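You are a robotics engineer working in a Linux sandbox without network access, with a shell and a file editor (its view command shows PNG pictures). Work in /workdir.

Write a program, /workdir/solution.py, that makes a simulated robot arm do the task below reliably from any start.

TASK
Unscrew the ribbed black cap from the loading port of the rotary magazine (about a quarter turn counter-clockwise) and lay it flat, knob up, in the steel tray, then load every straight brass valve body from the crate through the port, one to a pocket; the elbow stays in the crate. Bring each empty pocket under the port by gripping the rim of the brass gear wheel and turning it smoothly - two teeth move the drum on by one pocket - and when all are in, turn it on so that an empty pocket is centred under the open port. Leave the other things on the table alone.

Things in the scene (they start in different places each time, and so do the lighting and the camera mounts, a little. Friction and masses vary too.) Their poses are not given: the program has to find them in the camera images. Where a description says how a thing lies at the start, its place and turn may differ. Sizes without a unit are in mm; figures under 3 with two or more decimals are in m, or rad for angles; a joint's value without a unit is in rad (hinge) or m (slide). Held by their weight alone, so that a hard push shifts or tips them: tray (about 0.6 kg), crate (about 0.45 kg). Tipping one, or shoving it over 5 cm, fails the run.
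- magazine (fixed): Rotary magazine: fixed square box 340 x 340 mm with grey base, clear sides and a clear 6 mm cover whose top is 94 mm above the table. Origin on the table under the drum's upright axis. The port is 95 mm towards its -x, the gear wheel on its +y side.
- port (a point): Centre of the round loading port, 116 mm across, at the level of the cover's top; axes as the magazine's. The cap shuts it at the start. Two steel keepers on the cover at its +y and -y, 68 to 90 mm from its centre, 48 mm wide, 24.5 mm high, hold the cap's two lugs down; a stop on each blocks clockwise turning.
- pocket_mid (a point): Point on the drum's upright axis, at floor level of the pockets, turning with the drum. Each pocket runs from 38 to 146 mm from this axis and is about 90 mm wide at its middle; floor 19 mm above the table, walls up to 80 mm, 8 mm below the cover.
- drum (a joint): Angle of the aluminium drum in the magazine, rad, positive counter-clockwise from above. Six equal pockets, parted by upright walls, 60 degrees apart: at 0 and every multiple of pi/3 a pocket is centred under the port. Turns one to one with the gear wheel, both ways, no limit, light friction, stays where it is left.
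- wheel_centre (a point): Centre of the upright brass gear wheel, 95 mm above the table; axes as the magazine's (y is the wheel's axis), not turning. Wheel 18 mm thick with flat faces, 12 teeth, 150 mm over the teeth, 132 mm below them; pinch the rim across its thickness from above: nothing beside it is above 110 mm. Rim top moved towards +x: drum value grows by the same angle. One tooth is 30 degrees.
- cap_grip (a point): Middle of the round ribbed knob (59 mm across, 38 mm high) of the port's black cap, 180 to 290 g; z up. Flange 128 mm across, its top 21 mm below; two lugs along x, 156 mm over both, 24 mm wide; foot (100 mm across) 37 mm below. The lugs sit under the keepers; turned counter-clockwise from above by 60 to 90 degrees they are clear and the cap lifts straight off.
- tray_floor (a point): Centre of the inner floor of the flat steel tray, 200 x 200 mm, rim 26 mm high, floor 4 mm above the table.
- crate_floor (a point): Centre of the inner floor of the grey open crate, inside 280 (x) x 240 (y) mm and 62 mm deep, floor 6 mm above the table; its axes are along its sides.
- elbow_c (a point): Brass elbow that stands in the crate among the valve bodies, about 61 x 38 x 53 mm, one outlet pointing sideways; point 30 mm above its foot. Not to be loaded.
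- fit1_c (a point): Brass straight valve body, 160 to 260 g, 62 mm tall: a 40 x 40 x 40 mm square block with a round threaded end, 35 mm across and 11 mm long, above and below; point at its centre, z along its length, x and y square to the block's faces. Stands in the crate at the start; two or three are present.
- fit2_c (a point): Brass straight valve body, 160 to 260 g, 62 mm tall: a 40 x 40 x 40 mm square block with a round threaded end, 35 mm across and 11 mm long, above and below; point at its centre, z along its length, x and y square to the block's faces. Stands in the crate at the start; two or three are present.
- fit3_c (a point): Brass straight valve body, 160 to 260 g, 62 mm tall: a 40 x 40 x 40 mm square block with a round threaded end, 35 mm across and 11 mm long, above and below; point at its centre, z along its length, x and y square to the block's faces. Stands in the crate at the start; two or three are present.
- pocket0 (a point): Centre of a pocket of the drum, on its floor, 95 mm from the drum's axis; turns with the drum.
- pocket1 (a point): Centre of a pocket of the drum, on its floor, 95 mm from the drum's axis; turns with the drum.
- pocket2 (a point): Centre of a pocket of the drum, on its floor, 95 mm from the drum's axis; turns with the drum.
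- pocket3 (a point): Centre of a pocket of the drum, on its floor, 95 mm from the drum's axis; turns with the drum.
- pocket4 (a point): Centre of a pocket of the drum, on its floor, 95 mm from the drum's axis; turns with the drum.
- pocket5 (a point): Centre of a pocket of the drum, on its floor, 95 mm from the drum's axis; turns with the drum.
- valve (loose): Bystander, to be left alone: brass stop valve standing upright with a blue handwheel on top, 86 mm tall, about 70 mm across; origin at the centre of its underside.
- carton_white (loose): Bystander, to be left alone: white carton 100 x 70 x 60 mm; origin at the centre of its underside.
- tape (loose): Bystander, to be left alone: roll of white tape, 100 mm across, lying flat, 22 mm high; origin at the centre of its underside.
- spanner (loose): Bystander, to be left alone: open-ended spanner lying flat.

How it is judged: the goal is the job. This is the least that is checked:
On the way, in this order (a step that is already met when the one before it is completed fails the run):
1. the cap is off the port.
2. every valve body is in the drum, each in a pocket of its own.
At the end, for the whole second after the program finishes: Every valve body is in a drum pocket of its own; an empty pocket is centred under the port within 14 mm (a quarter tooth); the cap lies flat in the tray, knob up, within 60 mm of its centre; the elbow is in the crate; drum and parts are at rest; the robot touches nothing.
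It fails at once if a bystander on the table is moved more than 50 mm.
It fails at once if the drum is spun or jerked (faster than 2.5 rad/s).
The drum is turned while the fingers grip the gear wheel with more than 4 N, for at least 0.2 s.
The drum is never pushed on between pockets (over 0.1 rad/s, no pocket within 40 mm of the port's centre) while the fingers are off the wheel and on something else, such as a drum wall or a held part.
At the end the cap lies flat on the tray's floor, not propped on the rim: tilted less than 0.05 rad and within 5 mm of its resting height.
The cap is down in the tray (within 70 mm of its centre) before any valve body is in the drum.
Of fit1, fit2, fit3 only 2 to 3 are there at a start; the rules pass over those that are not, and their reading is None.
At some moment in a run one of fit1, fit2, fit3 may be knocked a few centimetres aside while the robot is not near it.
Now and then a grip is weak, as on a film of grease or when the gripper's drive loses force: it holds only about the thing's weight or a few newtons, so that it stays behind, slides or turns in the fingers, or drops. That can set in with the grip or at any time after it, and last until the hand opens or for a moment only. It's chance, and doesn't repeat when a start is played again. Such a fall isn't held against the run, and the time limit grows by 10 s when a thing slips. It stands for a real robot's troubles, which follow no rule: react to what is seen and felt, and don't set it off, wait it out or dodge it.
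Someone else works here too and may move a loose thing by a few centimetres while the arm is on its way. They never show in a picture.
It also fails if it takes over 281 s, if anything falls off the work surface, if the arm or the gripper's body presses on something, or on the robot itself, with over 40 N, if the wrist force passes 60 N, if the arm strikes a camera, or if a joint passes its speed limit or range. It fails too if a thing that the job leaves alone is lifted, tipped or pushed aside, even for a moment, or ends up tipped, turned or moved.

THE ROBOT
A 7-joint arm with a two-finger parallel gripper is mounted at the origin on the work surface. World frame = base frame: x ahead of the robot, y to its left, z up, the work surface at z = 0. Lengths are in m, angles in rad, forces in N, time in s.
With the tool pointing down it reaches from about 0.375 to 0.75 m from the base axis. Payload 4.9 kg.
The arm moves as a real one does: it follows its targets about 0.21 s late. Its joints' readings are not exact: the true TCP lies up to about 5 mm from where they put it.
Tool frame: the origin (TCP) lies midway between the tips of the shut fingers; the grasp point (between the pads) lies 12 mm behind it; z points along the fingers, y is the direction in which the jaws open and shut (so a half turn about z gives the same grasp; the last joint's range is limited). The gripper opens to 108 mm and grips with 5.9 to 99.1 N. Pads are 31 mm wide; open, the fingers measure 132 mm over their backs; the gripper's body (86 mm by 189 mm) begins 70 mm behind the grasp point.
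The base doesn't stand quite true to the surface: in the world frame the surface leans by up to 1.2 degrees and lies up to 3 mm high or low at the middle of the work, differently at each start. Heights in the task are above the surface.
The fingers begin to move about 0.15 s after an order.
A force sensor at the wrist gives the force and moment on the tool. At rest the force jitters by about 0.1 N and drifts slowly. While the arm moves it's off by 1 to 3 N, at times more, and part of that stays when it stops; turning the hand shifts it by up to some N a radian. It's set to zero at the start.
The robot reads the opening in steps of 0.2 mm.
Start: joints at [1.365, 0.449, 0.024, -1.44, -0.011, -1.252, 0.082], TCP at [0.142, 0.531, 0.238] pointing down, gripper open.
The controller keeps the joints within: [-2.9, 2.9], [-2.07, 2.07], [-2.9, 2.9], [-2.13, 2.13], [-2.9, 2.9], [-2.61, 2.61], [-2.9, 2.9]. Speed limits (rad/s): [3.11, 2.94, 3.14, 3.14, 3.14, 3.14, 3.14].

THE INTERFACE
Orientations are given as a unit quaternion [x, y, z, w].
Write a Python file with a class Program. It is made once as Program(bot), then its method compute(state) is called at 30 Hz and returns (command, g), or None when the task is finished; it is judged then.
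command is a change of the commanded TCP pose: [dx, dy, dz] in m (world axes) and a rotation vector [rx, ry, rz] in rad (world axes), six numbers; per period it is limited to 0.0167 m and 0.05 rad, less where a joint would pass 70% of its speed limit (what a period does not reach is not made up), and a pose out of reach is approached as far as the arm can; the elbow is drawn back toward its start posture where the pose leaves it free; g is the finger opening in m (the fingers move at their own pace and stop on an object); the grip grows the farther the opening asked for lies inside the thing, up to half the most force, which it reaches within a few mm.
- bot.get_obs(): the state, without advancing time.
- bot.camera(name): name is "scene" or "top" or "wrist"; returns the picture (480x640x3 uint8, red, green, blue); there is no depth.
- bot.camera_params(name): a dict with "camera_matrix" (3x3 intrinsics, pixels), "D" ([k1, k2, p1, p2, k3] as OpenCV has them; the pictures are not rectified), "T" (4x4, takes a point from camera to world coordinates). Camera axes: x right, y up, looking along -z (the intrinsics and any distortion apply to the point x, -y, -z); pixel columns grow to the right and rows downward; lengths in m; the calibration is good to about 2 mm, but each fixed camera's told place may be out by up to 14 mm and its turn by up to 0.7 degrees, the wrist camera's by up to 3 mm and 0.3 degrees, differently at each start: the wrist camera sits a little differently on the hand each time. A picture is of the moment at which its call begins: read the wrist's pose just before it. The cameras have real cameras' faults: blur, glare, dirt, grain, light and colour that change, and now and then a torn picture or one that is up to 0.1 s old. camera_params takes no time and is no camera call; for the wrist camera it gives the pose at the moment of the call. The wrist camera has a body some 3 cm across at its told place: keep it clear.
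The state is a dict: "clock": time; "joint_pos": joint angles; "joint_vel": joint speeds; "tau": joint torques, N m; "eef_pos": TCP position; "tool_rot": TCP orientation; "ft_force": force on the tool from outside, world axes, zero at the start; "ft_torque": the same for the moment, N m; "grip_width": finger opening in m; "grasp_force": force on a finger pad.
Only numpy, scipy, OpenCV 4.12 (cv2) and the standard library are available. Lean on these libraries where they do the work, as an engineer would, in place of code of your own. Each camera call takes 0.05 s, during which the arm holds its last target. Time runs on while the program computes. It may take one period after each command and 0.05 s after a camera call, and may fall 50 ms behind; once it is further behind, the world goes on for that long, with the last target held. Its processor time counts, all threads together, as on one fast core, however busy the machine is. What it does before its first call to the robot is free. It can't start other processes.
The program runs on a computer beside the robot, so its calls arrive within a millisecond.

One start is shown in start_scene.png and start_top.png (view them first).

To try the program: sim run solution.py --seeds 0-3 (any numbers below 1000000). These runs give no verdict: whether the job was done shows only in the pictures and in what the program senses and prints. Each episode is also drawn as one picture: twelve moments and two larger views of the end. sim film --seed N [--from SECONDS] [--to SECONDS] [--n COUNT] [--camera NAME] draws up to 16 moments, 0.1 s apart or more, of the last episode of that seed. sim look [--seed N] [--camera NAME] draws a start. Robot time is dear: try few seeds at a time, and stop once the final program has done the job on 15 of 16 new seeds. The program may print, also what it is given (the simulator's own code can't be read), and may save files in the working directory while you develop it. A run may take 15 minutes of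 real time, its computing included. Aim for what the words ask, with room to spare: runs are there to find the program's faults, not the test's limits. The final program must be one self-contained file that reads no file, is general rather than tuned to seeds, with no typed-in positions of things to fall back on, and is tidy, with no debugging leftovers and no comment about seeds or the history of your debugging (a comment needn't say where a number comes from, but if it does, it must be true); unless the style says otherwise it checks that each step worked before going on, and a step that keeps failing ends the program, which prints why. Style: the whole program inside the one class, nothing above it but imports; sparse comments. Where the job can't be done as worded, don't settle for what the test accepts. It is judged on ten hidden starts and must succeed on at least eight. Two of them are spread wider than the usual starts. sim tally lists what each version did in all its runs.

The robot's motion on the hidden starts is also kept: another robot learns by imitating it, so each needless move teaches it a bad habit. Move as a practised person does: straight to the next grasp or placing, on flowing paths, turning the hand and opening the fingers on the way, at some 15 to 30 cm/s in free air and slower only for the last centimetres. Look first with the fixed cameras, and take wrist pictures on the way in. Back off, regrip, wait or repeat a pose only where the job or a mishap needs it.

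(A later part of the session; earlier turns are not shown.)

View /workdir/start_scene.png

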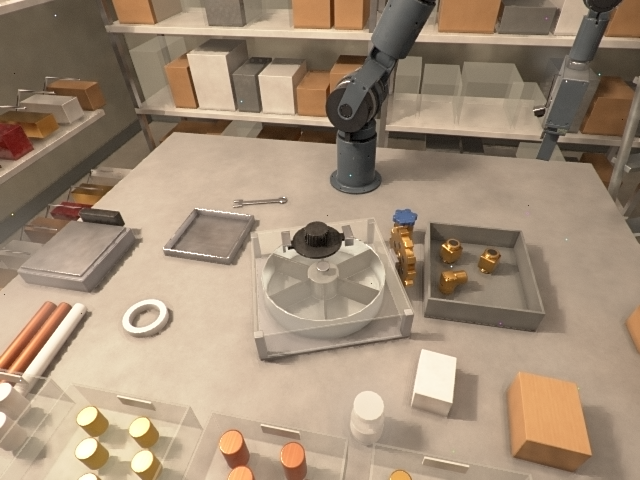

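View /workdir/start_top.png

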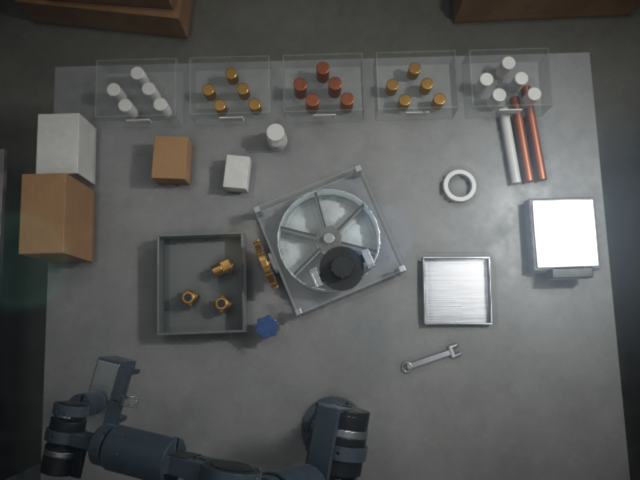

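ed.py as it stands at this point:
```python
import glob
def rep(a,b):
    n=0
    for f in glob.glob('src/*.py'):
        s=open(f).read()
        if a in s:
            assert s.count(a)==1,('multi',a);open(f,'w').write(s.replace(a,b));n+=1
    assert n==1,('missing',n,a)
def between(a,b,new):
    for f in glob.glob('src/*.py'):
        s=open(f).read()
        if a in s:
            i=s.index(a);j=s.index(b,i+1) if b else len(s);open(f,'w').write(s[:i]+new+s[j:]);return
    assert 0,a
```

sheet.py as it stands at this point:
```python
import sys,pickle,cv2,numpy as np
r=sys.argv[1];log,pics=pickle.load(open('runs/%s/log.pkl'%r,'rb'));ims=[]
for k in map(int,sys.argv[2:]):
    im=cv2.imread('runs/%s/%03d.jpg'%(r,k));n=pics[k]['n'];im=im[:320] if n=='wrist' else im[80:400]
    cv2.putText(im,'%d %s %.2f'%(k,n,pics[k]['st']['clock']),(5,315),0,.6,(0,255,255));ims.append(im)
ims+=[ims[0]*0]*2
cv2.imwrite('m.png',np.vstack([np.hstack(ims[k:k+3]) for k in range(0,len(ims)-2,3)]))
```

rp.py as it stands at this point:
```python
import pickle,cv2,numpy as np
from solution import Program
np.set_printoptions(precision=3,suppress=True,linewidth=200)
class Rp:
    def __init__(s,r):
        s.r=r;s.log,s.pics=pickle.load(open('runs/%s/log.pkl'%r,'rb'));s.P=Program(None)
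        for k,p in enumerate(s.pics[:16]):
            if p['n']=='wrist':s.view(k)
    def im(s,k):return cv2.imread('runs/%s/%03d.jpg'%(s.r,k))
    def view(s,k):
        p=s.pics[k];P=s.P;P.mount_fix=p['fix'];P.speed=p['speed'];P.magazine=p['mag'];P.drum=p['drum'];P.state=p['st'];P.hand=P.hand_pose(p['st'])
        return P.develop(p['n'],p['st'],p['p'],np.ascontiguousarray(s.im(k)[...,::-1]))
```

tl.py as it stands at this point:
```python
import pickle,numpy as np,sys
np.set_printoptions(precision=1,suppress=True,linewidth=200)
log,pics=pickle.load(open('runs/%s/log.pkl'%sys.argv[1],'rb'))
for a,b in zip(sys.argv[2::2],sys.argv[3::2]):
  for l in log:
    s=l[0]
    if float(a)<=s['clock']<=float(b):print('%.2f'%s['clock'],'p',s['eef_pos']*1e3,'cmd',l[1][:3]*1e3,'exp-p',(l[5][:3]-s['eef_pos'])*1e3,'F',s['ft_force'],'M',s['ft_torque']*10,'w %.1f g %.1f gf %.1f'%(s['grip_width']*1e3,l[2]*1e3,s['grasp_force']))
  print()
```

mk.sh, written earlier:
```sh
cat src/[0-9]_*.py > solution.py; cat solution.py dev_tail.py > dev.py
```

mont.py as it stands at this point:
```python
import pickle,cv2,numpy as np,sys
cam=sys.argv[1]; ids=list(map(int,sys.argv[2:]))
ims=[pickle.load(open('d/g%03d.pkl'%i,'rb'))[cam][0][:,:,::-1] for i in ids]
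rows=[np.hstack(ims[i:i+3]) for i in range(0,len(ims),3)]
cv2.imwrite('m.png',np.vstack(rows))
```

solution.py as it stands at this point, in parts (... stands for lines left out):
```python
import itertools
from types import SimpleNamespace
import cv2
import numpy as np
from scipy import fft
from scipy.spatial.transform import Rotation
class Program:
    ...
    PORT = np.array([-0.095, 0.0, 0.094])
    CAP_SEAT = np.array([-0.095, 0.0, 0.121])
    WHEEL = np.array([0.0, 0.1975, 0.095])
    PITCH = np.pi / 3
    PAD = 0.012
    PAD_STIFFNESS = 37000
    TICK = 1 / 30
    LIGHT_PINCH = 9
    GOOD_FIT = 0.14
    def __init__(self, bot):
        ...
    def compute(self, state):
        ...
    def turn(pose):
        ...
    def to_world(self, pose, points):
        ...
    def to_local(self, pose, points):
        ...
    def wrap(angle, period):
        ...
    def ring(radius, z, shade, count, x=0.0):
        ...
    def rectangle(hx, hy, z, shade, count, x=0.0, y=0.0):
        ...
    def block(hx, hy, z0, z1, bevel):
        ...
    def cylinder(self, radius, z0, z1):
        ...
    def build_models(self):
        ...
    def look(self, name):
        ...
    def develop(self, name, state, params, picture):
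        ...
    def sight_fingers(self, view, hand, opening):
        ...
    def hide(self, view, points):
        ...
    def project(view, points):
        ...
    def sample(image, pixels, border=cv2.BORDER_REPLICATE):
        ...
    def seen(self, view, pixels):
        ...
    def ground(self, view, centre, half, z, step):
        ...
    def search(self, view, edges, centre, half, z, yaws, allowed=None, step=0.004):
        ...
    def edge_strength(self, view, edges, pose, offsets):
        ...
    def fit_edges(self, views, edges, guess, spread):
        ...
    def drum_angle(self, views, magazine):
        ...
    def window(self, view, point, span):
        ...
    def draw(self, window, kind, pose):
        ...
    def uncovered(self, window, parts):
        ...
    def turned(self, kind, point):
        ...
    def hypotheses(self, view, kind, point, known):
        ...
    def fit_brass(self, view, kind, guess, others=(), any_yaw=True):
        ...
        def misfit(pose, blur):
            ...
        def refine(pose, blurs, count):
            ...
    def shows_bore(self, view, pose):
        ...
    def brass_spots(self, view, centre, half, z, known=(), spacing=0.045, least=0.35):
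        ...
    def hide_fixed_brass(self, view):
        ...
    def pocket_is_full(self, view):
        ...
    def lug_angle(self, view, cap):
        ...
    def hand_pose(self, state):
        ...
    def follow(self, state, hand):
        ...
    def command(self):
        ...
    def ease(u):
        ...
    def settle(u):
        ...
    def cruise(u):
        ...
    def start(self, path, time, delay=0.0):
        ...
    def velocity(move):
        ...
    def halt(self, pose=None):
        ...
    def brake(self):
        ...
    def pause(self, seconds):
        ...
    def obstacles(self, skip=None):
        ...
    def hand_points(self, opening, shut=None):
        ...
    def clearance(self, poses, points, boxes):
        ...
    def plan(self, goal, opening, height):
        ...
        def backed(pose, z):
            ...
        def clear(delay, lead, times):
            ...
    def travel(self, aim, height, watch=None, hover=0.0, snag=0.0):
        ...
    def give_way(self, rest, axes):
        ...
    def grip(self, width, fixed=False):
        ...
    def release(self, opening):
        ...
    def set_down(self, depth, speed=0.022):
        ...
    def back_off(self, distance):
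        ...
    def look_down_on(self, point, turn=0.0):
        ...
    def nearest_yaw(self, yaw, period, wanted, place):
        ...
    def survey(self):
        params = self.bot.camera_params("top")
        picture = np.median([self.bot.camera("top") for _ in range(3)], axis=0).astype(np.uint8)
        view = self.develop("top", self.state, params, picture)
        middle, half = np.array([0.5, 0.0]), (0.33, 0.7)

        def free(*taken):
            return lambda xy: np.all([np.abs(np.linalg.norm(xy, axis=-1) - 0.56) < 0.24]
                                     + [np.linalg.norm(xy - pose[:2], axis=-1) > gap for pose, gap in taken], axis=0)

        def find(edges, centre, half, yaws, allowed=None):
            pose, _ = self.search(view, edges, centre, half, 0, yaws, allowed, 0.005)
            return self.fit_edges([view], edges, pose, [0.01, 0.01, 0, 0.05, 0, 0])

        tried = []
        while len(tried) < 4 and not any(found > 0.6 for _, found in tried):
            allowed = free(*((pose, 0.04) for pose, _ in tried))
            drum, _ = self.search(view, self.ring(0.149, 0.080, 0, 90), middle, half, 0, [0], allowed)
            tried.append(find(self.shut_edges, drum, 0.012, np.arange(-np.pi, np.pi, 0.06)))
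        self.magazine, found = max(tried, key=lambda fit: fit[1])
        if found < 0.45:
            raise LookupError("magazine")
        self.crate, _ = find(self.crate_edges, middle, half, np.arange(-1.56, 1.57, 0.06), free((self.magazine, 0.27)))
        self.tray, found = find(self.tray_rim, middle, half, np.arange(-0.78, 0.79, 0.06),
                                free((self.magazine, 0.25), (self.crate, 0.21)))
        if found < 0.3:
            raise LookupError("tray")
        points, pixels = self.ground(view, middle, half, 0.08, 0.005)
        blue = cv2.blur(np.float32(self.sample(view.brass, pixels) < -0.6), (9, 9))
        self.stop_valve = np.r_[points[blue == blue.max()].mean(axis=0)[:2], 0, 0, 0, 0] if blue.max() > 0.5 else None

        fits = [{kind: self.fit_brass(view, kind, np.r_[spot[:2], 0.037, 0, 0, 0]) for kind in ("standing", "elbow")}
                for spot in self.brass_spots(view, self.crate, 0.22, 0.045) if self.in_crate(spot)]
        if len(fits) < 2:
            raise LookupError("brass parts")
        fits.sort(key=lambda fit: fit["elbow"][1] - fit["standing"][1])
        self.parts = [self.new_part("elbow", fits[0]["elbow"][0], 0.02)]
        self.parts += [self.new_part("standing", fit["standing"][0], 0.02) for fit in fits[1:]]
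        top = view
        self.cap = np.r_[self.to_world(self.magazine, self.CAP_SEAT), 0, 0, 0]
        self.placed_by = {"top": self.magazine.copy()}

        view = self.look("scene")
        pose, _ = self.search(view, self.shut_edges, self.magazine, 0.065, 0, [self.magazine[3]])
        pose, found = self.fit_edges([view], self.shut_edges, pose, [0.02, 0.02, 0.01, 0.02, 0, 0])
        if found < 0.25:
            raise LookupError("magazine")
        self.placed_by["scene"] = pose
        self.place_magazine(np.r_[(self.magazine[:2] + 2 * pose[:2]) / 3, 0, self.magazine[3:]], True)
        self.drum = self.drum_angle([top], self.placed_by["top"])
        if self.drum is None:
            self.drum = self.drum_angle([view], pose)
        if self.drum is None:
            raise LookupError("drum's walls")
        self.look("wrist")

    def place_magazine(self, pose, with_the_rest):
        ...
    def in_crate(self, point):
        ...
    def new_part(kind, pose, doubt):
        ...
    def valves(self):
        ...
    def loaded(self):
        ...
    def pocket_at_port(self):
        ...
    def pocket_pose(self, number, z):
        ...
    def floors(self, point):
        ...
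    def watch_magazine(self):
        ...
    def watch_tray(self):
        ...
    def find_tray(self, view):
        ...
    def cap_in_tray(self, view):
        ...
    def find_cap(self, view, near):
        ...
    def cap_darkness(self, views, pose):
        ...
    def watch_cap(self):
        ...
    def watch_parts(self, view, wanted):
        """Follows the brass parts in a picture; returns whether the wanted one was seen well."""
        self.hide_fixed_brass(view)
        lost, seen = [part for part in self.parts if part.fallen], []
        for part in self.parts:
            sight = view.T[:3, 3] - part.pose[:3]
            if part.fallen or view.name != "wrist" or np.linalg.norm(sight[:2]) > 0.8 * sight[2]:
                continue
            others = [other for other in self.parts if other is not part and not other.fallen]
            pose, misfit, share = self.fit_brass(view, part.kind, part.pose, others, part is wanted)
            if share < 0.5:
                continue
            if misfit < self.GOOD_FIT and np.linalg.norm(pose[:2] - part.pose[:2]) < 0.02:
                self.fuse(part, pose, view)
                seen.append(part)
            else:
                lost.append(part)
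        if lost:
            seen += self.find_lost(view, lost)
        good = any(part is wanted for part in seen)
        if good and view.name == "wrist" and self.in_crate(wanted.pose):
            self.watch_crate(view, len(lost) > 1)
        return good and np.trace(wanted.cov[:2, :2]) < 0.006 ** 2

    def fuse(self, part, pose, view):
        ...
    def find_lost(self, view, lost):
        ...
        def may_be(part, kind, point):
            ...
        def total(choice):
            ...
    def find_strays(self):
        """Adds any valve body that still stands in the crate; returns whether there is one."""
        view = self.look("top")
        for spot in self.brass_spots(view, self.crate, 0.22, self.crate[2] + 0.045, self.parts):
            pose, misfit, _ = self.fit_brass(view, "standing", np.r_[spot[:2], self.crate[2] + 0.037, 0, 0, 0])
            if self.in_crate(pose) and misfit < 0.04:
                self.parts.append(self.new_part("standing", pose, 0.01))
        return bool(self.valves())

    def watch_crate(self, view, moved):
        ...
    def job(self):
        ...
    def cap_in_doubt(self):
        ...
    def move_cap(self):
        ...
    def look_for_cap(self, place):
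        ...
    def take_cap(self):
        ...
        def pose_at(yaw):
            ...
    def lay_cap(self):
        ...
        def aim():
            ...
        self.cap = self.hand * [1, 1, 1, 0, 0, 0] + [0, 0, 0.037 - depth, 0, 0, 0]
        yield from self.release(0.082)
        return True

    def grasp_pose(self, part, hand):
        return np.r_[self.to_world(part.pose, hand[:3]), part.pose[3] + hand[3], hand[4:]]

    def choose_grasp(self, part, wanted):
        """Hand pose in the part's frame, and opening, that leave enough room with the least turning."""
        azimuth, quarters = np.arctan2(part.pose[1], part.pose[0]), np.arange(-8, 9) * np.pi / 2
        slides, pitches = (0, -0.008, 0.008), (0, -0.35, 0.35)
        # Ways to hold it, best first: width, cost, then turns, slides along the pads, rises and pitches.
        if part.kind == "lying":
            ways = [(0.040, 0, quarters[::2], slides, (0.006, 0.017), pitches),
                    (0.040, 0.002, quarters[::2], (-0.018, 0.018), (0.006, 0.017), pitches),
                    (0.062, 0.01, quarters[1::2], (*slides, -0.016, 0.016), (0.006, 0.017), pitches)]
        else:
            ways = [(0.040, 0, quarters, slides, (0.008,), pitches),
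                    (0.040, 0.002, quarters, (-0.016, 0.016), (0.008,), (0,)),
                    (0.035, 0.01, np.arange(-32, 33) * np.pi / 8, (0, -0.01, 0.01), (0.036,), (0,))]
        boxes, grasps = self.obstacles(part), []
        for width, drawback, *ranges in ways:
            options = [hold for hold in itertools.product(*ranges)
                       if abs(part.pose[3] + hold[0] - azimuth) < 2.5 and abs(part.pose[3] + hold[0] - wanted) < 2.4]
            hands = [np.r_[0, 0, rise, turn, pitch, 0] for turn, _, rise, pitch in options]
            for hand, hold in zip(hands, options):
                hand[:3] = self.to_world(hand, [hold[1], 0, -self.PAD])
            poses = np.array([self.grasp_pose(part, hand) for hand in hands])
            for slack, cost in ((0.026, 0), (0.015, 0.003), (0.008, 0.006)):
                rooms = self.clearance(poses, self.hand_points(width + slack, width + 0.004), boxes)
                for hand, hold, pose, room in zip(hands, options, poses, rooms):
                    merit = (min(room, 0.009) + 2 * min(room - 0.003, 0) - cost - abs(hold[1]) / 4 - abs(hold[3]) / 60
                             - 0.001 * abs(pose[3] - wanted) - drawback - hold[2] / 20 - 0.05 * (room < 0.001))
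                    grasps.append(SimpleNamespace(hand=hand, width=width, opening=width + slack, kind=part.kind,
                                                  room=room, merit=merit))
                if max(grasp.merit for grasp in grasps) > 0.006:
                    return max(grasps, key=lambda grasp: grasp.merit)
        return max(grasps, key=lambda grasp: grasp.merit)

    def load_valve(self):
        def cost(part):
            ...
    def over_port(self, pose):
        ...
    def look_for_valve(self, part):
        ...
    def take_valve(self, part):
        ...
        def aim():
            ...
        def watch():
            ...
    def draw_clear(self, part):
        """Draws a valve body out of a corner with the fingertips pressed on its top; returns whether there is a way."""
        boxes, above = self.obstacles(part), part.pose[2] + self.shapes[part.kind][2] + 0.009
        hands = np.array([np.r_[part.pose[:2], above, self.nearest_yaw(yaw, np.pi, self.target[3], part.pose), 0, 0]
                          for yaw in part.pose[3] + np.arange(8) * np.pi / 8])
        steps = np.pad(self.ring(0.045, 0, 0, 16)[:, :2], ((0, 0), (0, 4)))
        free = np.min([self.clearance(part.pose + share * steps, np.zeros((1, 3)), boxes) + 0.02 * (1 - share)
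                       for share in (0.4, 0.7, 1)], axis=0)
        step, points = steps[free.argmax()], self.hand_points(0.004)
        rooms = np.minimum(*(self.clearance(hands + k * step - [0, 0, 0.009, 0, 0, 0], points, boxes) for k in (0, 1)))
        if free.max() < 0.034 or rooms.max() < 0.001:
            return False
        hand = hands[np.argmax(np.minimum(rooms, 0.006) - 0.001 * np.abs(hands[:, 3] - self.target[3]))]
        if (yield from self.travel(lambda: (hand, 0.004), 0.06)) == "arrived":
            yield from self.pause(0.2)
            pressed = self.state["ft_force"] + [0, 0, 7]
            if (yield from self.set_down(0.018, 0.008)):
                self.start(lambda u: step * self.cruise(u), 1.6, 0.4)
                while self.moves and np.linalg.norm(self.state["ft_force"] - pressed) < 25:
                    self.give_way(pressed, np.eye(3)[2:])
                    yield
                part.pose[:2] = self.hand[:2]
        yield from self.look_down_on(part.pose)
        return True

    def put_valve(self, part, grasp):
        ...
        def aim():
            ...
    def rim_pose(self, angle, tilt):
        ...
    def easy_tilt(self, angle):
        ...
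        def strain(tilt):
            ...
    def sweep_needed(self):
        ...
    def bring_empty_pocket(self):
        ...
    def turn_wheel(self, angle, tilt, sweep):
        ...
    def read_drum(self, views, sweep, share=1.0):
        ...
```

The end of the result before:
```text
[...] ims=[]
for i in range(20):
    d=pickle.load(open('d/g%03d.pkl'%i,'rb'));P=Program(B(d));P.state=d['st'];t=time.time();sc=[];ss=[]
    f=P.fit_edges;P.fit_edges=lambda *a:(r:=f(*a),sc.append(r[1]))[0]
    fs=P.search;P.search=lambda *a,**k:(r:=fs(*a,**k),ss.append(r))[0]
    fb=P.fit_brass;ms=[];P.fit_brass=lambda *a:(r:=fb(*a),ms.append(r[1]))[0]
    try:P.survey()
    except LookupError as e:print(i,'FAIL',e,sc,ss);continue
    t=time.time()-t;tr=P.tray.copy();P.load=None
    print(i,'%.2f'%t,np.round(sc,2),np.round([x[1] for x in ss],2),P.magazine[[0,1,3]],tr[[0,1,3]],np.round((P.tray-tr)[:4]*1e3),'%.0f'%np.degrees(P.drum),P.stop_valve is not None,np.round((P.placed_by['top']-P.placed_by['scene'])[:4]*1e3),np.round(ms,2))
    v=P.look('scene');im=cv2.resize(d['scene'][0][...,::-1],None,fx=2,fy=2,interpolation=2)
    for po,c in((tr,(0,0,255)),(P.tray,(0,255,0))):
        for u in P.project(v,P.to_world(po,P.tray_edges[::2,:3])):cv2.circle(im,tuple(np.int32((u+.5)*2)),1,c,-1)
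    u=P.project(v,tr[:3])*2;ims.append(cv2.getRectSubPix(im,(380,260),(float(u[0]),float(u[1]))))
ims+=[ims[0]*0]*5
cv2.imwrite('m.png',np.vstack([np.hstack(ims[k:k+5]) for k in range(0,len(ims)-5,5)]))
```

```bash
cd /workdir && python3 - <<'E'
from ed import *
rep('''
        fits = [{kind: self.fit_brass''','''
        self.hide_fixed_brass(view)
        fits = [{kind: self.fit_brass''')
rep('''        view = self.look("top")
        for spot in self.brass_spots(view, self.crate''','''        view = self.look("top")
        self.hide_fixed_brass(view)
        for spot in self.brass_spots(view, self.crate''')
E
sh mk.sh; cat > t10.py <<'E'
import pickle,numpy as np,importlib,sys
import fb as old,solution as new
class B:
    def __init__(s,d):s.d=d;s.k=0
    def camera(s,n):s.k+=1;return s.d[n][s.k%3]
    def camera_params(s,n):return s.d[n+'_p']
    def get_obs(s):return s.d['st']
O=old.Program.__mro__[-2]
for i in range(20):
    d=pickle.load(open('d/g%03d.pkl'%i,'rb'));r=[]
    for C in (O,new.Program):
        P=C(B(d));P.state=d['st'];P.survey();r.append(P)
    a,b=r;print(i,len(a.parts),len(b.parts),'%.1f'%(1e3*max(min(np.linalg.norm(p.pose[:2]-q.pose[:2]) for q in b.parts if q.kind==p.kind) for p in a.parts)),round(np.degrees(a.drum-b.drum),1),end=' | ')
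E
python3 t10.py; echo; . ./mkf.sh; mkf fa.py "[('put_valve','z>.09',.35,.006),('put_valve','z>.15',.35,.006)]"; cat >> fa.py <<'E'
class B4(Program):pass
class Program(B4):
    done=False
    def take_valve(s,part):
        if not s.todo and not s.done and part.kind=='lying':
            s.done=True;yield from s.look_down_on(part.pose)
            if s.watch_parts(s.look('wrist'),part):
                s.say('FORCED',part.kind,part.pose)
                if (yield from s.draw_clear(part)):return None
        return (yield from super().take_valve(part))
E
sim run fa.py --seeds 4 2>&1 | cut -c1-220; show
```

```text
0 3 3 0.1 0.0 | 1 4 4 0.3 0.0 | 2 4 4 0.2 0.0 | 3 4 4 0.1 0.0 | 4 3 3 0.2 0.0 | 5 3 3 0.2 0.0 | 6 4 4 0.2 0.0 | 7 3 3 0.2 0.0 | 8 3 3 0.2 0.0 | 9 3 3 0.2 0.0 | 10 3 3 0.1 0.0 | 11 4 4 0.2 0.0 | 12 3 3 0.2 0.0 | 13 4 4 0.1 0.0 | 14 4 4 0.2 0.0 | 15 3 3 0.2 0.0 | 16 4 4 0.2 0.0 | 17 3 3 0.1 0.0 | 18 4 4 0.2 0.0 | 19 3 3 0.2 0.0 | 
seed 4: ran (42.13 s, 0.12 s of it while the program computed)
  peaks (forces smoothed over 0.04 s; joint_speed as a share of its limit): {'wrist_N': 20.23, 'joint_speed': 0.61}
  printed:
    Stopped: there is no room to grip a valve body where it lies
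    id 31569 t 40.6 filled {0} drum 59.5
seed 4 drawn, picture: /workdir/pics/film_47_4.png
1 run
runs/31569
  6.95 take_cap True 6.5s hand [ 0.45  -0.105  0.115  1.423 -0.001] w 58.4 gf 49 Fmax 4 drum -17.6
 10.50 lay_cap True 3.5s hand [ 0.58  -0.442  0.032  0.776  0.   ] w 61.5 gf 0 Fmax 22 drum -17.6
 15.97 turn_wheel [0.144 0.15 ] 1.1s hand [0.528 0.103 0.144 0.114 0.145] w 18.0 gf 22 Fmax 17 drum 0.5
 19.13 take_valve grasp [ 0.     0.    -0.004  1.571  0.   ] open 66 room 34.2 2.9s hand [ 0.579  0.221  0.036  1.519 -0.   ] w 39.8 gf 50 Fmax 5 drum 0.5
 19.87 FAULT put_valve z>.09 [0.071 0.31  0.097]
 20.27 travel slipped 1.1s hand [ 0.571  0.198  0.199  1.533 -0.001] w 45.6 gf 0 Fmax 6 drum 0.5
 20.43 put_valve False 1.3s hand [ 0.566  0.187  0.214  1.536 -0.001] w 42.9 gf 0 Fmax 6 drum 0.5
 20.97 look_for_valve None 0.2s hand [ 0.564  0.184  0.217  1.538 -0.   ] w 55.8 gf 0 Fmax 1 drum 0.5
 23.57 take_valve grasp [ 0.008  0.    -0.006  0.     0.   ] open 66 room 8.6 2.6s hand [0.639 0.211 0.023 2.794 0.   ] w 39.8 gf 50 Fmax 4 drum 0.5
 24.57 FAULT put_valve z>.15 [0.124 0.287 0.153]
 24.97 travel slipped 1.4s hand [0.595 0.135 0.225 2.531 0.004] w 45.6 gf 0 Fmax 5 drum 0.5
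 25.13 put_valve False 1.6s hand [0.585 0.119 0.231 2.475 0.003] w 42.9 gf 0 Fmax 5 drum 0.5
 25.67 look_for_valve None 0.2s hand [ 0.581  0.114  0.231  2.455 -0.   ] w 55.8 gf 0 Fmax 1 drum 0.5
 29.05 take_valve grasp [ 0.     0.    -0.004  0.     0.   ] open 66 room 21.8 3.4s hand [0.521 0.291 0.034 0.438 0.   ] w 39.9 gf 49 Fmax 3 drum 0.5
 32.92 put_valve True 3.9s hand [ 0.45  -0.107  0.047  1.696 -0.   ] w 42.8 gf 0 Fmax 14 drum 0.5
 39.17 turn_wheel [0.519 0.525] 2.2s hand [0.541 0.105 0.139 0.133 0.537] w 18.1 gf 22 Fmax 21 drum 59.5
 40.63 draw_clear False 0.0s hand [0.63  0.112 0.249 0.127 0.011] w 66.0 gf 0 Fmax 0 drum 59.5
```

```bash
cd /workdir && awk '$1>39' runs/31569/log.txt | cut -c1-170; n=$(ls runs/31569/*.jpg | wc -l); python3 sheet.py 31569 $((n-4)) $((n-2)) $((n-1))
```

View /workdir/m.png

```text
 39.17      . drum_angle 62   -0.008726646259971438
 39.17      . pocket_is_full 62   False
 39.17      . pocket_is_full 62   False
 39.17 turn_wheel [0.519 0.525] 2.2s hand [0.541 0.105 0.139 0.133 0.537] shift [-0.1  0.6 -0.4] w 18.1 gf 22 Fmax 21 drum 59.5
 39.47 release None 0.3s hand [0.542 0.104 0.139 0.134 0.536] shift [-0.1  0.6 -0.4] w 21.0 gf 0 Fmax 12 drum 59.5
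 39.47      . choose_grasp 62   grasp [ 0.     0.    -0.004  0.     0.   ] open 66 room 2.1
 39.47      . choose_grasp 62   grasp [ 0.     0.    -0.004  0.     0.   ] open 66 room 2.1
 40.37 travel arrived 0.9s hand [0.626 0.111 0.248 0.127 0.045] shift [0. 0. 0.] w 66.0 gf 0 Fmax 4 drum 59.5
 40.63      . fit_brass 63  elbow (array([0.591, 0.314, 0.038, 1.718, 0.   , 0.   ]), 0.01, 1.0)
 40.63      . fit_brass 63  upturned (array([0.68 , 0.12 , 0.034, 1.256, 0.   , 0.   ]), 0.252, 1.0)
 40.63      . fit_brass 63  lying (array([ 0.679,  0.119,  0.023, -0.058,  0.   ,  0.   ]), 0.032, 1.0)
 40.63      . find_lost 63   1
 40.63      . watch_parts 63   True
 40.63      . choose_grasp 63   grasp [ 0.    -0.008 -0.006 -1.571  0.   ] open 88 room 0.1
 40.63 draw_clear False 0.0s hand [0.63  0.112 0.249 0.127 0.011] shift [0. 0. 0.] w 66.0 gf 0 Fmax 0 drum 59.5
```

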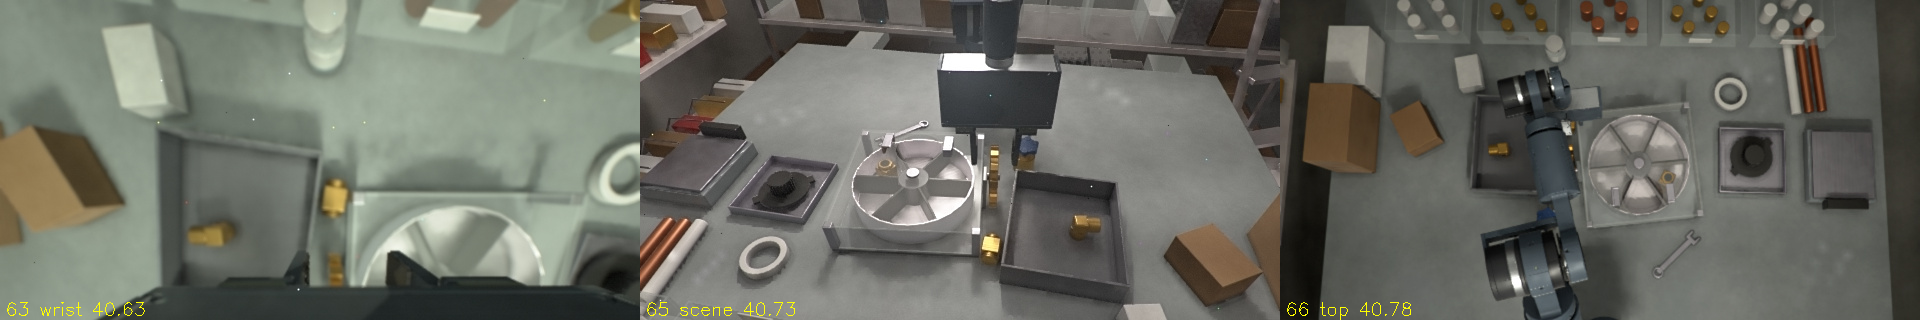

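```bash
cd /workdir && mv runs/31569 old/slot && python3 - <<'E'
from ed import *
between('''        boxes, above = self.obstacles(part), part''','''        if (yield from self.travel(lambda: (hand, 0.004)''','''        boxes, outline = self.obstacles(part), np.vstack(self.shapes[part.kind][0])
        points, top, ways = self.hand_points(0.004), part.pose[2] + self.shapes[part.kind][2], []
        hands = np.array([np.r_[part.pose[:2], top, self.nearest_yaw(yaw, np.pi, self.target[3], part.pose), 0, 0]
                          for yaw in part.pose[3] + np.arange(8) * np.pi / 8])
        for heading in part.pose[3] + np.arange(16) * np.pi / 8:
            step = 0.05 * np.array([np.cos(heading), np.sin(heading), 0, 0, 0, 0])
            path = part.pose + np.linspace(0.25, 1, 6)[:, None] * step
            rooms = np.minimum(self.clearance(hands, points, boxes), self.clearance(hands + step, points, boxes))
            spare = min(self.clearance(path, np.zeros((1, 3)), boxes).min() - 0.018,
                        self.clearance(path, outline, boxes).min() + 0.001, rooms.max() - 0.001)
            if spare > 0:
                moved = self.new_part(part.kind, path[-1], 0)
                hand = hands[np.argmax(np.minimum(rooms, 0.006) - 0.001 * np.abs(hands[:, 3] - self.target[3]))]
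                ways.append((self.choose_grasp(moved, hand[3], boxes).merit + spare / 4, step, hand))
        if not ways:
            return False
        _, step, hand = max(ways, key=lambda way: way[0])
''')
rep('''lambda: (hand, 0.004), 0.06)''','''lambda: (hand + [0, 0, 0.009, 0, 0, 0], 0.004), 0.06)''')
rep('''    def choose_grasp(self, part, wanted):''','''    def choose_grasp(self, part, wanted, boxes=None):''')
rep('''        boxes, grasps = self.obstacles(part), []''','''        boxes, grasps = self.obstacles(part) if boxes is None else boxes, []''')
E
sh mk.sh; cat > t11.py <<'E'
from rp import *
import time
R=Rp('../old/slot');P=R.P;R.view(63)
P.crate=np.array([ 0.603,  0.283,  0.003, -0.019,  0.   ,  0.   ]);P.stop_valve=np.r_[.38,.17,0,0,0,0];P.tray=np.r_[.58,-.44,0,0,0,0];P.target=P.hand.copy()
def tr(aim,h):
    import sys;f=sys._getframe(1).f_locals;print('  travel',aim(),f['step'],len(f['ways']),max(w[0] for w in f['ways']));yield;return 'x'
P.travel=tr;P.look_down_on=lambda p:iter(())
for kind,pose in(('lying',[0.679,0.119,0.023,-0.058]),('lying',[.491,.373,.029,1.62]),('standing',[.485,.385,.04,0]),('lying',[.62,.115,.023,0])):
    p=P.new_part(kind,np.r_[pose,0,0],0);P.parts=[P.new_part('elbow',np.array([0.591, 0.314, 0.038, 1.718,0,0]),.002),p];t=time.time()
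    print(kind,pose,P.choose_grasp(p,0).room,list(P.draw_clear(p)),time.time()-t)
E
python3 t11.py;  awk 'length>120' solution.py; . ./mkf.sh; mkf fa.py "[('put_valve','z>.09',.35,.006),('put_valve','z>.15',.35,.006)]"; cat >> fa.py <<'E'
class B4(Program):pass
class Program(B4):
    done=False
    def take_valve(s,part):
        if not s.done and part.kind=='lying':
            s.done=True;yield from s.look_down_on(part.pose)
            if s.watch_parts(s.look('wrist'),part):
                s.say('FORCED',part.kind,part.pose)
                if (yield from s.draw_clear(part)):return None
        return (yield from super().take_valve(part))
E
```

```text
  travel (array([ 0.679,  0.119,  0.052, -0.058,  0.   ,  0.   ]), 0.004) [ 0.05  -0.003  0.     0.     0.     0.   ] 2 -0.002331843681135451
lying [0.679, 0.119, 0.023, -0.058] 0.0023165233 [None] 0.10450911521911621
  travel (array([0.491, 0.373, 0.058, 0.049, 0.   , 0.   ]), 0.004) [ 0.021 -0.045  0.     0.     0.     0.   ] 4 0.005784500613561597
lying [0.491, 0.373, 0.029, 1.62] -0.0015659345 [None] 0.15351271629333496
  travel (array([ 0.485,  0.385,  0.08 , -0.   ,  0.   ,  0.   ]), 0.004) [ 0.019 -0.046  0.     0.     0.     0.   ] 4 0.009474270335771143
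standing [0.485, 0.385, 0.04, 0] -0.0015590722 [None] 0.08174514770507812
lying [0.62, 0.115, 0.023, 0] -0.0051083504 [] 0.04607105255126953
```

```bash
cd /workdir && . ./mkf.sh; sim run fa.py --seeds 4 2>&1 | cut -c1-220; show; grep -A0 -E "fit_brass.*(lying|upturned)" runs/*/log.txt | cut -c1-130 | head -40
```

```text
seed 4: ran (61.05 s, 0.2 s of it while the program computed)
  peaks (forces smoothed over 0.04 s; joint_speed as a share of its limit): {'wrist_N': 25.61, 'joint_speed': 0.61}
  printed:
    id 31569 t 59.6 filled {0, 1} drum 120.0
seed 4 drawn, picture: /workdir/pics/film_48_4.png
1 run
runs/31569
  6.98 take_cap True 6.5s hand [ 0.45  -0.105  0.115  1.423 -0.001] w 58.4 gf 49 Fmax 4 drum -17.6
 10.53 lay_cap True 3.6s hand [ 0.58  -0.442  0.032  0.775  0.   ] w 61.5 gf 0 Fmax 23 drum -17.6
 16.00 turn_wheel [0.144 0.15 ] 1.1s hand [0.528 0.103 0.144 0.114 0.145] w 18.0 gf 22 Fmax 17 drum 0.5
 19.17 take_valve grasp [ 0.     0.    -0.004  1.571  0.   ] open 66 room 34.2 2.9s hand [ 0.579  0.221  0.036  1.517 -0.   ] w 39.8 gf 50 Fmax 5 drum 0.5
 19.90 FAULT put_valve z>.09 [0.071 0.31  0.097]
 20.30 travel slipped 1.1s hand [ 0.571  0.198  0.199  1.531 -0.001] w 45.6 gf 0 Fmax 6 drum 0.5
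 20.47 put_valve False 1.3s hand [ 0.566  0.187  0.214  1.534 -0.001] w 42.9 gf 0 Fmax 6 drum 0.5
 21.00 look_for_valve None 0.2s hand [ 0.564  0.184  0.217  1.537 -0.   ] w 55.8 gf 0 Fmax 1 drum 0.5
 22.93 take_valve grasp [ 0.     0.    -0.004  1.571  0.   ] open 66 room 28.7 1.9s hand [ 0.578  0.209  0.036  1.533 -0.   ] w 39.8 gf 50 Fmax 6 drum 0.5
 23.87 FAULT put_valve z>.15 [0.069 0.299 0.15 ]
 24.27 travel slipped 1.3s hand [ 0.568  0.183  0.23   1.548 -0.001] w 45.6 gf 0 Fmax 7 drum 0.5
 24.43 put_valve False 1.5s hand [ 0.564  0.171  0.238  1.55  -0.   ] w 42.9 gf 0 Fmax 7 drum 0.5
 24.97 look_for_valve None 0.2s hand [0.562 0.168 0.239 1.553 0.   ] w 55.8 gf 0 Fmax 1 drum 0.5
 27.52 take_valve grasp [ 0.     0.    -0.004  0.     0.   ] open 66 room 8.3 2.6s hand [0.521 0.291 0.035 0.447 0.   ] w 40.1 gf 49 Fmax 8 drum 0.5
 31.35 put_valve True 3.8s hand [ 0.449 -0.108  0.048  1.695 -0.   ] w 43.1 gf 0 Fmax 6 drum 0.5
 37.57 turn_wheel [0.519 0.525] 2.2s hand [0.541 0.105 0.139 0.134 0.537] w 18.1 gf 22 Fmax 20 drum 59.5
 39.63 FORCED lying [0.505 0.222 0.029 2.732 0.    0.   ]
 46.18 draw_clear True 6.6s hand [0.508 0.234 0.248 0.001 0.008] w 66.0 gf 0 Fmax 20 drum 59.5
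 46.18 take_valve None 8.3s hand [0.508 0.234 0.248 0.001 0.008] w 66.0 gf 0 Fmax 20 drum 59.5
 46.58 look_for_valve None 0.2s hand [0.508 0.235 0.25  0.002 0.007] w 74.9 gf 0 Fmax 1 drum 59.5
 48.83 take_valve grasp [ 0.     0.    -0.006 -3.142  0.   ] open 66 room 5.2 2.2s hand [ 0.504  0.219  0.024 -0.413  0.006] w 39.8 gf 50 Fmax 9 drum 59.5
 52.43 put_valve True 3.6s hand [ 0.449 -0.106  0.038 -1.458  0.011] w 42.8 gf 0 Fmax 27 drum 59.0
 58.38 turn_wheel [0.529 0.525] 2.2s hand [0.542 0.105 0.138 0.133 0.536] w 18.1 gf 22 Fmax 19 drum 120.0
 24.97      . fit_brass 32  lying (array([0.505, 0.221, 0.029, 2.724, 0.   , 0.   ]), 0.02, 1.0)
--
 24.97      . fit_brass 33  lying (array([0.505, 0.221, 0.029, 2.721, 0.   , 0.   ]), 0.02, 1.0)
--
 25.27      . fit_brass 34  lying (array([0.505, 0.221, 0.029, 2.718, 0.   , 0.   ]), 0.019, 1.0)
--
 25.55      . fit_brass 35  lying (array([0.505, 0.221, 0.029, 2.72 , 0.   , 0.   ]), 0.019, 1.0)
--
 25.83      . fit_brass 36  lying (array([0.505, 0.221, 0.029, 2.703, 0.   , 0.   ]), 0.008, 0.996)
--
 26.12      . fit_brass 37  lying (array([0.505, 0.22 , 0.029, 2.755, 0.   , 0.   ]), 0.008, 0.854)
--
 26.40      . fit_brass 38  lying (array([0.505, 0.222, 0.029, 2.705, 0.   , 0.   ]), 0.01, 0.429)
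--
 39.63      . fit_brass 58  lying (array([0.505, 0.222, 0.029, 2.728, 0.   , 0.   ]), 0.021, 1.0)
--
 46.58      . fit_brass 60  lying (array([0.505, 0.22 , 0.029, 2.739, 0.   , 0.   ]), 0.011, 1.0)
--
 46.58      . fit_brass 61  lying (array([0.505, 0.22 , 0.029, 2.734, 0.   , 0.   ]), 0.012, 1.0)
--
 46.87      . fit_brass 62  lying (array([0.505, 0.22 , 0.029, 2.734, 0.   , 0.   ]), 0.012, 1.0)
--
 47.15      . fit_brass 63  lying (array([0.504, 0.22 , 0.029, 2.735, 0.   , 0.   ]), 0.011, 1.0)
--
 47.43      . fit_brass 64  lying (array([0.504, 0.22 , 0.029, 2.732, 0.   , 0.   ]), 0.011, 1.0)
--
 47.72      . fit_brass 65  lying (array([0.503, 0.22 , 0.029, 2.714, 0.   , 0.   ]), 0.018, 1.0)
```

```bash
cd /workdir && awk '$1>39.5 && $1<46.3' runs/31569/log.txt | cut -c1-150; python3 tl.py 31569 41.2 45.2 | awk 'NR%3==0' | cut -c1-150
```

```text
 39.63      . fit_brass 58  elbow (array([0.591, 0.317, 0.04 , 1.741, 0.   , 0.   ]), 0.016, 1.0)
 39.63      . fit_brass 58  lying (array([0.505, 0.222, 0.029, 2.728, 0.   , 0.   ]), 0.021, 1.0)
 39.63      . fit_edges 58   (array([ 0.604,  0.277,  0.003, -0.018,  0.   ,  0.   ]), 0.545)
 39.63      . watch_parts 58   True
 39.63 FORCED lying [0.505 0.222 0.029 2.732 0.    0.   ]
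 39.63      . choose_grasp 58   grasp [ 0.    -0.011 -0.011 -1.571  0.35 ] open 77 room 4.4
 39.63      . choose_grasp 58   grasp [ 0.     0.    -0.006 -4.712  0.   ] open 88 room 7.5
 39.63      . choose_grasp 58   grasp [-0.004 -0.    -0.005 -3.142 -0.35 ] open 66 room 9.3
 39.63      . choose_grasp 58   grasp [ 0.     0.    -0.006 -3.142  0.   ] open 66 room 12.6
 39.63      . choose_grasp 58   grasp [ 0.008  0.    -0.006 -3.142  0.   ] open 66 room 8.7
 39.63      . choose_grasp 58   grasp [ 0.     0.    -0.006 -3.142  0.   ] open 66 room 16.0
 39.63      . choose_grasp 58   grasp [ 0.     0.    -0.006 -3.142  0.   ] open 66 room 11.3
 41.15 travel arrived 1.5s hand [ 0.505  0.219  0.062 -0.008  0.007] shift [0. 0. 0.] w 4.0 gf 0 Fmax 2 drum 59.5
 42.58 set_down True 1.2s hand [ 0.505  0.22   0.05  -0.008  0.007] shift [0. 0. 0.] w 4.0 gf 6 Fmax 1 drum 59.5
 45.92 travel arrived 1.3s hand [0.512 0.235 0.244 0.002 0.004] shift [0. 0. 0.] w 66.0 gf 0 Fmax 2 drum 59.5
 46.18 draw_clear True 6.6s hand [0.508 0.234 0.248 0.001 0.008] shift [0. 0. 0.] w 66.0 gf 0 Fmax 20 drum 59.5
 46.18 take_valve None 8.3s hand [0.508 0.234 0.248 0.001 0.008] shift [0. 0. 0.] w 66.0 gf 0 Fmax 20 drum 59.5
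41.28 p [504.9 219.8  59.8] cmd [505.4 221.6  58.3] exp-p [ 0.5  1.8 -0.5] F [ 0.6  0.4 -0.2] M [-0.2 -0.4 -0.1] w 4.0 g 4.0 gf 0.0
41.38 p [504.9 220.   59.2] cmd [505.4 221.6  57.7] exp-p [ 0.5  1.6 -0.6] F [ 0.4  0.5 -0.1] M [-0.2 -0.4 -0. ] w 4.0 g 4.0 gf 0.0
41.48 p [504.9 220.1  58.8] cmd [505.4 221.6  56.9] exp-p [ 0.5  1.5 -0.4] F [ 0.2  0.2 -0.1] M [-0.3 -0.4  0. ] w 4.0 g 4.0 gf 0.0
41.58 p [504.8 220.1  58.1] cmd [505.4 221.6  56.1] exp-p [ 0.6  1.5 -0.3] F [ 0.   0.4 -0.1] M [-0.2 -0.4  0. ] w 4.0 g 4.0 gf 0.0
41.68 p [504.7 220.1  57.2] cmd [505.4 221.6  55.3] exp-p [ 0.7  1.5 -0.1] F [-0.   0.4  0.2] M [-0.2 -0.4 -0. ] w 4.0 g 4.0 gf 0.0
41.78 p [504.7 220.1  56.4] cmd [505.4 221.6  54.5] exp-p [0.7 1.5 0. ] F [0.5 0.2 0.1] M [-0.3 -0.4  0. ] w 4.0 g 4.0 gf 0.0
41.88 p [504.7 220.   55.5] cmd [505.4 221.6  53.7] exp-p [0.7 1.6 0.1] F [0.  0.3 0.3] M [-0.2 -0.4  0. ] w 4.0 g 4.0 gf 0.0
41.98 p [504.7 220.   54.7] cmd [505.4 221.6  52.9] exp-p [0.7 1.6 0.1] F [0.1 0.8 0.2] M [-0.2 -0.4  0. ] w 4.0 g 4.0 gf 0.0
42.08 p [504.7 220.   53.9] cmd [505.4 221.6  52.1] exp-p [0.7 1.6 0.1] F [0.1 0.5 0.2] M [-0.2 -0.2 -0.1] w 4.0 g 4.0 gf 0.0
42.18 p [504.7 220.   53.1] cmd [505.4 221.6  51.3] exp-p [0.7 1.6 0.1] F [ 0.2  0.3 -0.1] M [-0.3 -0.3  0. ] w 4.0 g 4.0 gf 0.0
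42.28 p [504.7 220.   52.3] cmd [505.4 221.6  50.5] exp-p [0.7 1.7 0.1] F [0.4 0.1 0.3] M [-0.2 -0.4  0. ] w 4.0 g 4.0 gf 0.0
42.38 p [504.7 219.9  51.5] cmd [505.4 221.6  49.7] exp-p [0.7 1.7 0.1] F [-0.1  0.6  0.3] M [-0.2 -0.4  0. ] w 4.0 g 4.0 gf 0.0
42.48 p [504.7 219.9  50.7] cmd [505.4 221.6  48.9] exp-p [0.7 1.7 0.1] F [0.3 0.3 0.3] M [-0.2 -0.3 -0. ] w 4.0 g 4.0 gf 0.0
42.58 p [504.8 219.9  50.1] cmd [504.8 219.9  50.6] exp-p [ 0.6  1.7 -0.1] F [-1.   0.1 11.6] M [-0.7  2.5 -0.1] w 4.0 g 4.0 gf 5.8
42.68 p [504.9 219.8  50.1] cmd [504.8 219.9  50.8] exp-p [ 0.5  1.7 -0.7] F [-2.9  2.  19.6] M [ 3.4  6.2 -0.5] w 4.0 g 4.0 gf 9.6
42.78 p [504.9 219.6  50.1] cmd [504.8 219.9  50.9] exp-p [ 0.2  1.1 -0.2] F [-0.3  3.3 11.5] M [ 6.1  0.9 -0. ] w 4.0 g 4.0 gf 5.9
42.88 p [504.8 219.1  50.2] cmd [504.8 219.9  50.9] exp-p [0.1 1.2 0.3] F [0.8 2.8 7.8] M [ 4.9 -1.4  0.1] w 4.0 g 4.0 gf 3.9
42.98 p [504.7 218.5  50.2] cmd [504.8 219.9  50.9] exp-p [0.1 1.5 0.6] F [0.9 2.3 5.8] M [ 3.9 -2.2  0. ] w 4.0 g 4.0 gf 3.1
43.08 p [504.6 218.3  50.2] cmd [505.1 220.   50.9] exp-p [0.2 1.6 0.7] F [1.4 2.3 5.3] M [ 3.4 -2.6  0.1] w 4.0 g 4.0 gf 2.8
43.18 p [504.6 218.3  50.2] cmd [506.5 220.6  50.9] exp-p [0.3 1.7 0.7] F [1.2 1.7 3.8] M [ 2.6 -2.5  0.1] w 4.0 g 4.0 gf 2.0
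43.28 p [504.4 218.   50.4] cmd [509.1 221.6  50.8] exp-p [0.9 2.  0.5] F [ 0.1 -0.1 -0.5] M [-0.3 -0.2 -0. ] w 4.0 g 4.0 gf 0.0
43.38 p [505.7 218.6  50.9] cmd [512.8 223.1  50.7] exp-p [0.8 1.9 0. ] F [0.1 0.2 0.3] M [-0.2 -0.3 -0. ] w 4.0 g 4.0 gf 0.0
43.48 p [508.1 220.   50.9] cmd [517.  224.7  50.5] exp-p [ 0.7  1.5 -0.1] F [ 0.1  0.5 -0.3] M [-0.1 -0.4 -0.1] w 4.0 g 4.0 gf 0.0
43.58 p [511.4 221.3  50.7] cmd [521.1 226.3  50.4] exp-p [0.7 1.4 0. ] F [ 0.6 -0.   0.2] M [-0.2 -0.4  0. ] w 4.0 g 4.0 gf 0.0
43.68 p [515.2 222.7  50.4] cmd [525.3 228.   50.3] exp-p [0.6 1.5 0.1] F [ 0.2  0.5 -0.2] M [-0.2 -0.5  0. ] w 4.0 g 4.0 gf 0.0
43.78 p [519.2 224.3  50.3] cmd [529.4 229.6  50.1] exp-p [0.6 1.6 0.2] F [ 1.5  0.6 -0.5] M [-0.2 -0.5  0. ] w 4.0 g 4.0 gf 0.0
43.88 p [523.3 225.9  50.1] cmd [533.6 231.3  50. ] exp-p [0.6 1.6 0.2] F [ 0.6 -0.2 -0.7] M [-0.2 -0.4 -0. ] w 4.0 g 4.0 gf 0.0
43.98 p [527.4 227.5  50. ] cmd [537.7 232.9  49.8] exp-p [0.6 1.6 0.1] F [ 0.5  0.6 -0.2] M [-0.2 -0.5 -0. ] w 4.0 g 4.0 gf 0.0
44.08 p [531.6 229.1  49.9] cmd [541.9 234.5  49.7] exp-p [0.6 1.6 0.1] F [ 0.5  1.2 -0.5] M [-0.2 -0.6  0. ] w 4.0 g 4.0 gf 0.0
44.18 p [535.7 230.7  49.8] cmd [545.8 236.1  49.6] exp-p [0.6 1.6 0.1] F [ 0.2 -0.1  0.6] M [-0.2 -0.4 -0. ] w 4.0 g 4.0 gf 0.0
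44.28 p [539.8 232.4  49.7] cmd [548.9 237.3  49.4] exp-p [0.7 1.6 0.1] F [-0.2  0.5 -0.2] M [-0.2 -0.5 -0.1] w 4.0 g 4.0 gf 0.0
44.38 p [543.7 233.9  49.5] cmd [550.7 238.   49.3] exp-p [0.7 1.6 0.1] F [-0.4  0.8 -0.1] M [-0.1 -0.5 -0.1] w 4.0 g 4.0 gf 0.0
44.48 p [546.7 235.1  49.3] cmd [551.3 238.2  49.2] exp-p [0.8 1.7 0.2] F [ 0.3  0.6 -0. ] M [-0.2 -0.6  0. ] w 4.0 g 4.0 gf 0.0
44.58 p [548.7 235.8  49.1] cmd [551.3 238.2  49.1] exp-p [0.8 1.7 0.2] F [0.6 0.7 0.6] M [-0.2 -0.6 -0. ] w 4.0 g 4.0 gf 0.0
44.68 p [549.8 236.2  49.1] cmd [551.3 238.2  52. ] exp-p [0.9 1.7 0.1] F [ 0.7  0.6 -0. ] M [-0.2 -0.5 -0. ] w 4.0 g 4.0 gf 0.0
44.78 p [550.1 236.3  49.4] cmd [551.4 238.2  61.8] exp-p [1.  1.8 0.2] F [ 0.8  0.4 -0.2] M [-0.2 -0.6  0. ] w 4.0 g 4.0 gf 0.0
44.88 p [549.7 236.2  51.9] cmd [551.5 238.2  78. ] exp-p [1.6 2.  1. ] F [ 0.2  0.7 -1.5] M [-0.2 -0.4 -0. ] w 4.0 g 4.0 gf 0.0
44.98 p [549.8 236.2  60.5] cmd [551.1 238.1  98.5] exp-p [1.5 2.  0.8] F [ 0.1  0.3 -1.4] M [-0.2 -0.5 -0. ] w 4.0 g 66.0 gf 0.0
45.08 p [550.4 236.4  75.2] cmd [547.5 237.9 126. ] exp-p [ 1.   1.8 -0. ] F [-0.1  0.9 -1. ] M [-0.2 -0.7  0.1] w 4.0 g 66.0 gf 0.0
45.18 p [549.9 236.4  94.7] cmd [541.  237.6 155.6] exp-p [ 0.7  1.7 -0.2] F [ 0.4  0.9 -0.9] M [ 0.  -0.6 -0. ] w 10.2 g 66.0 gf 0.0
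```

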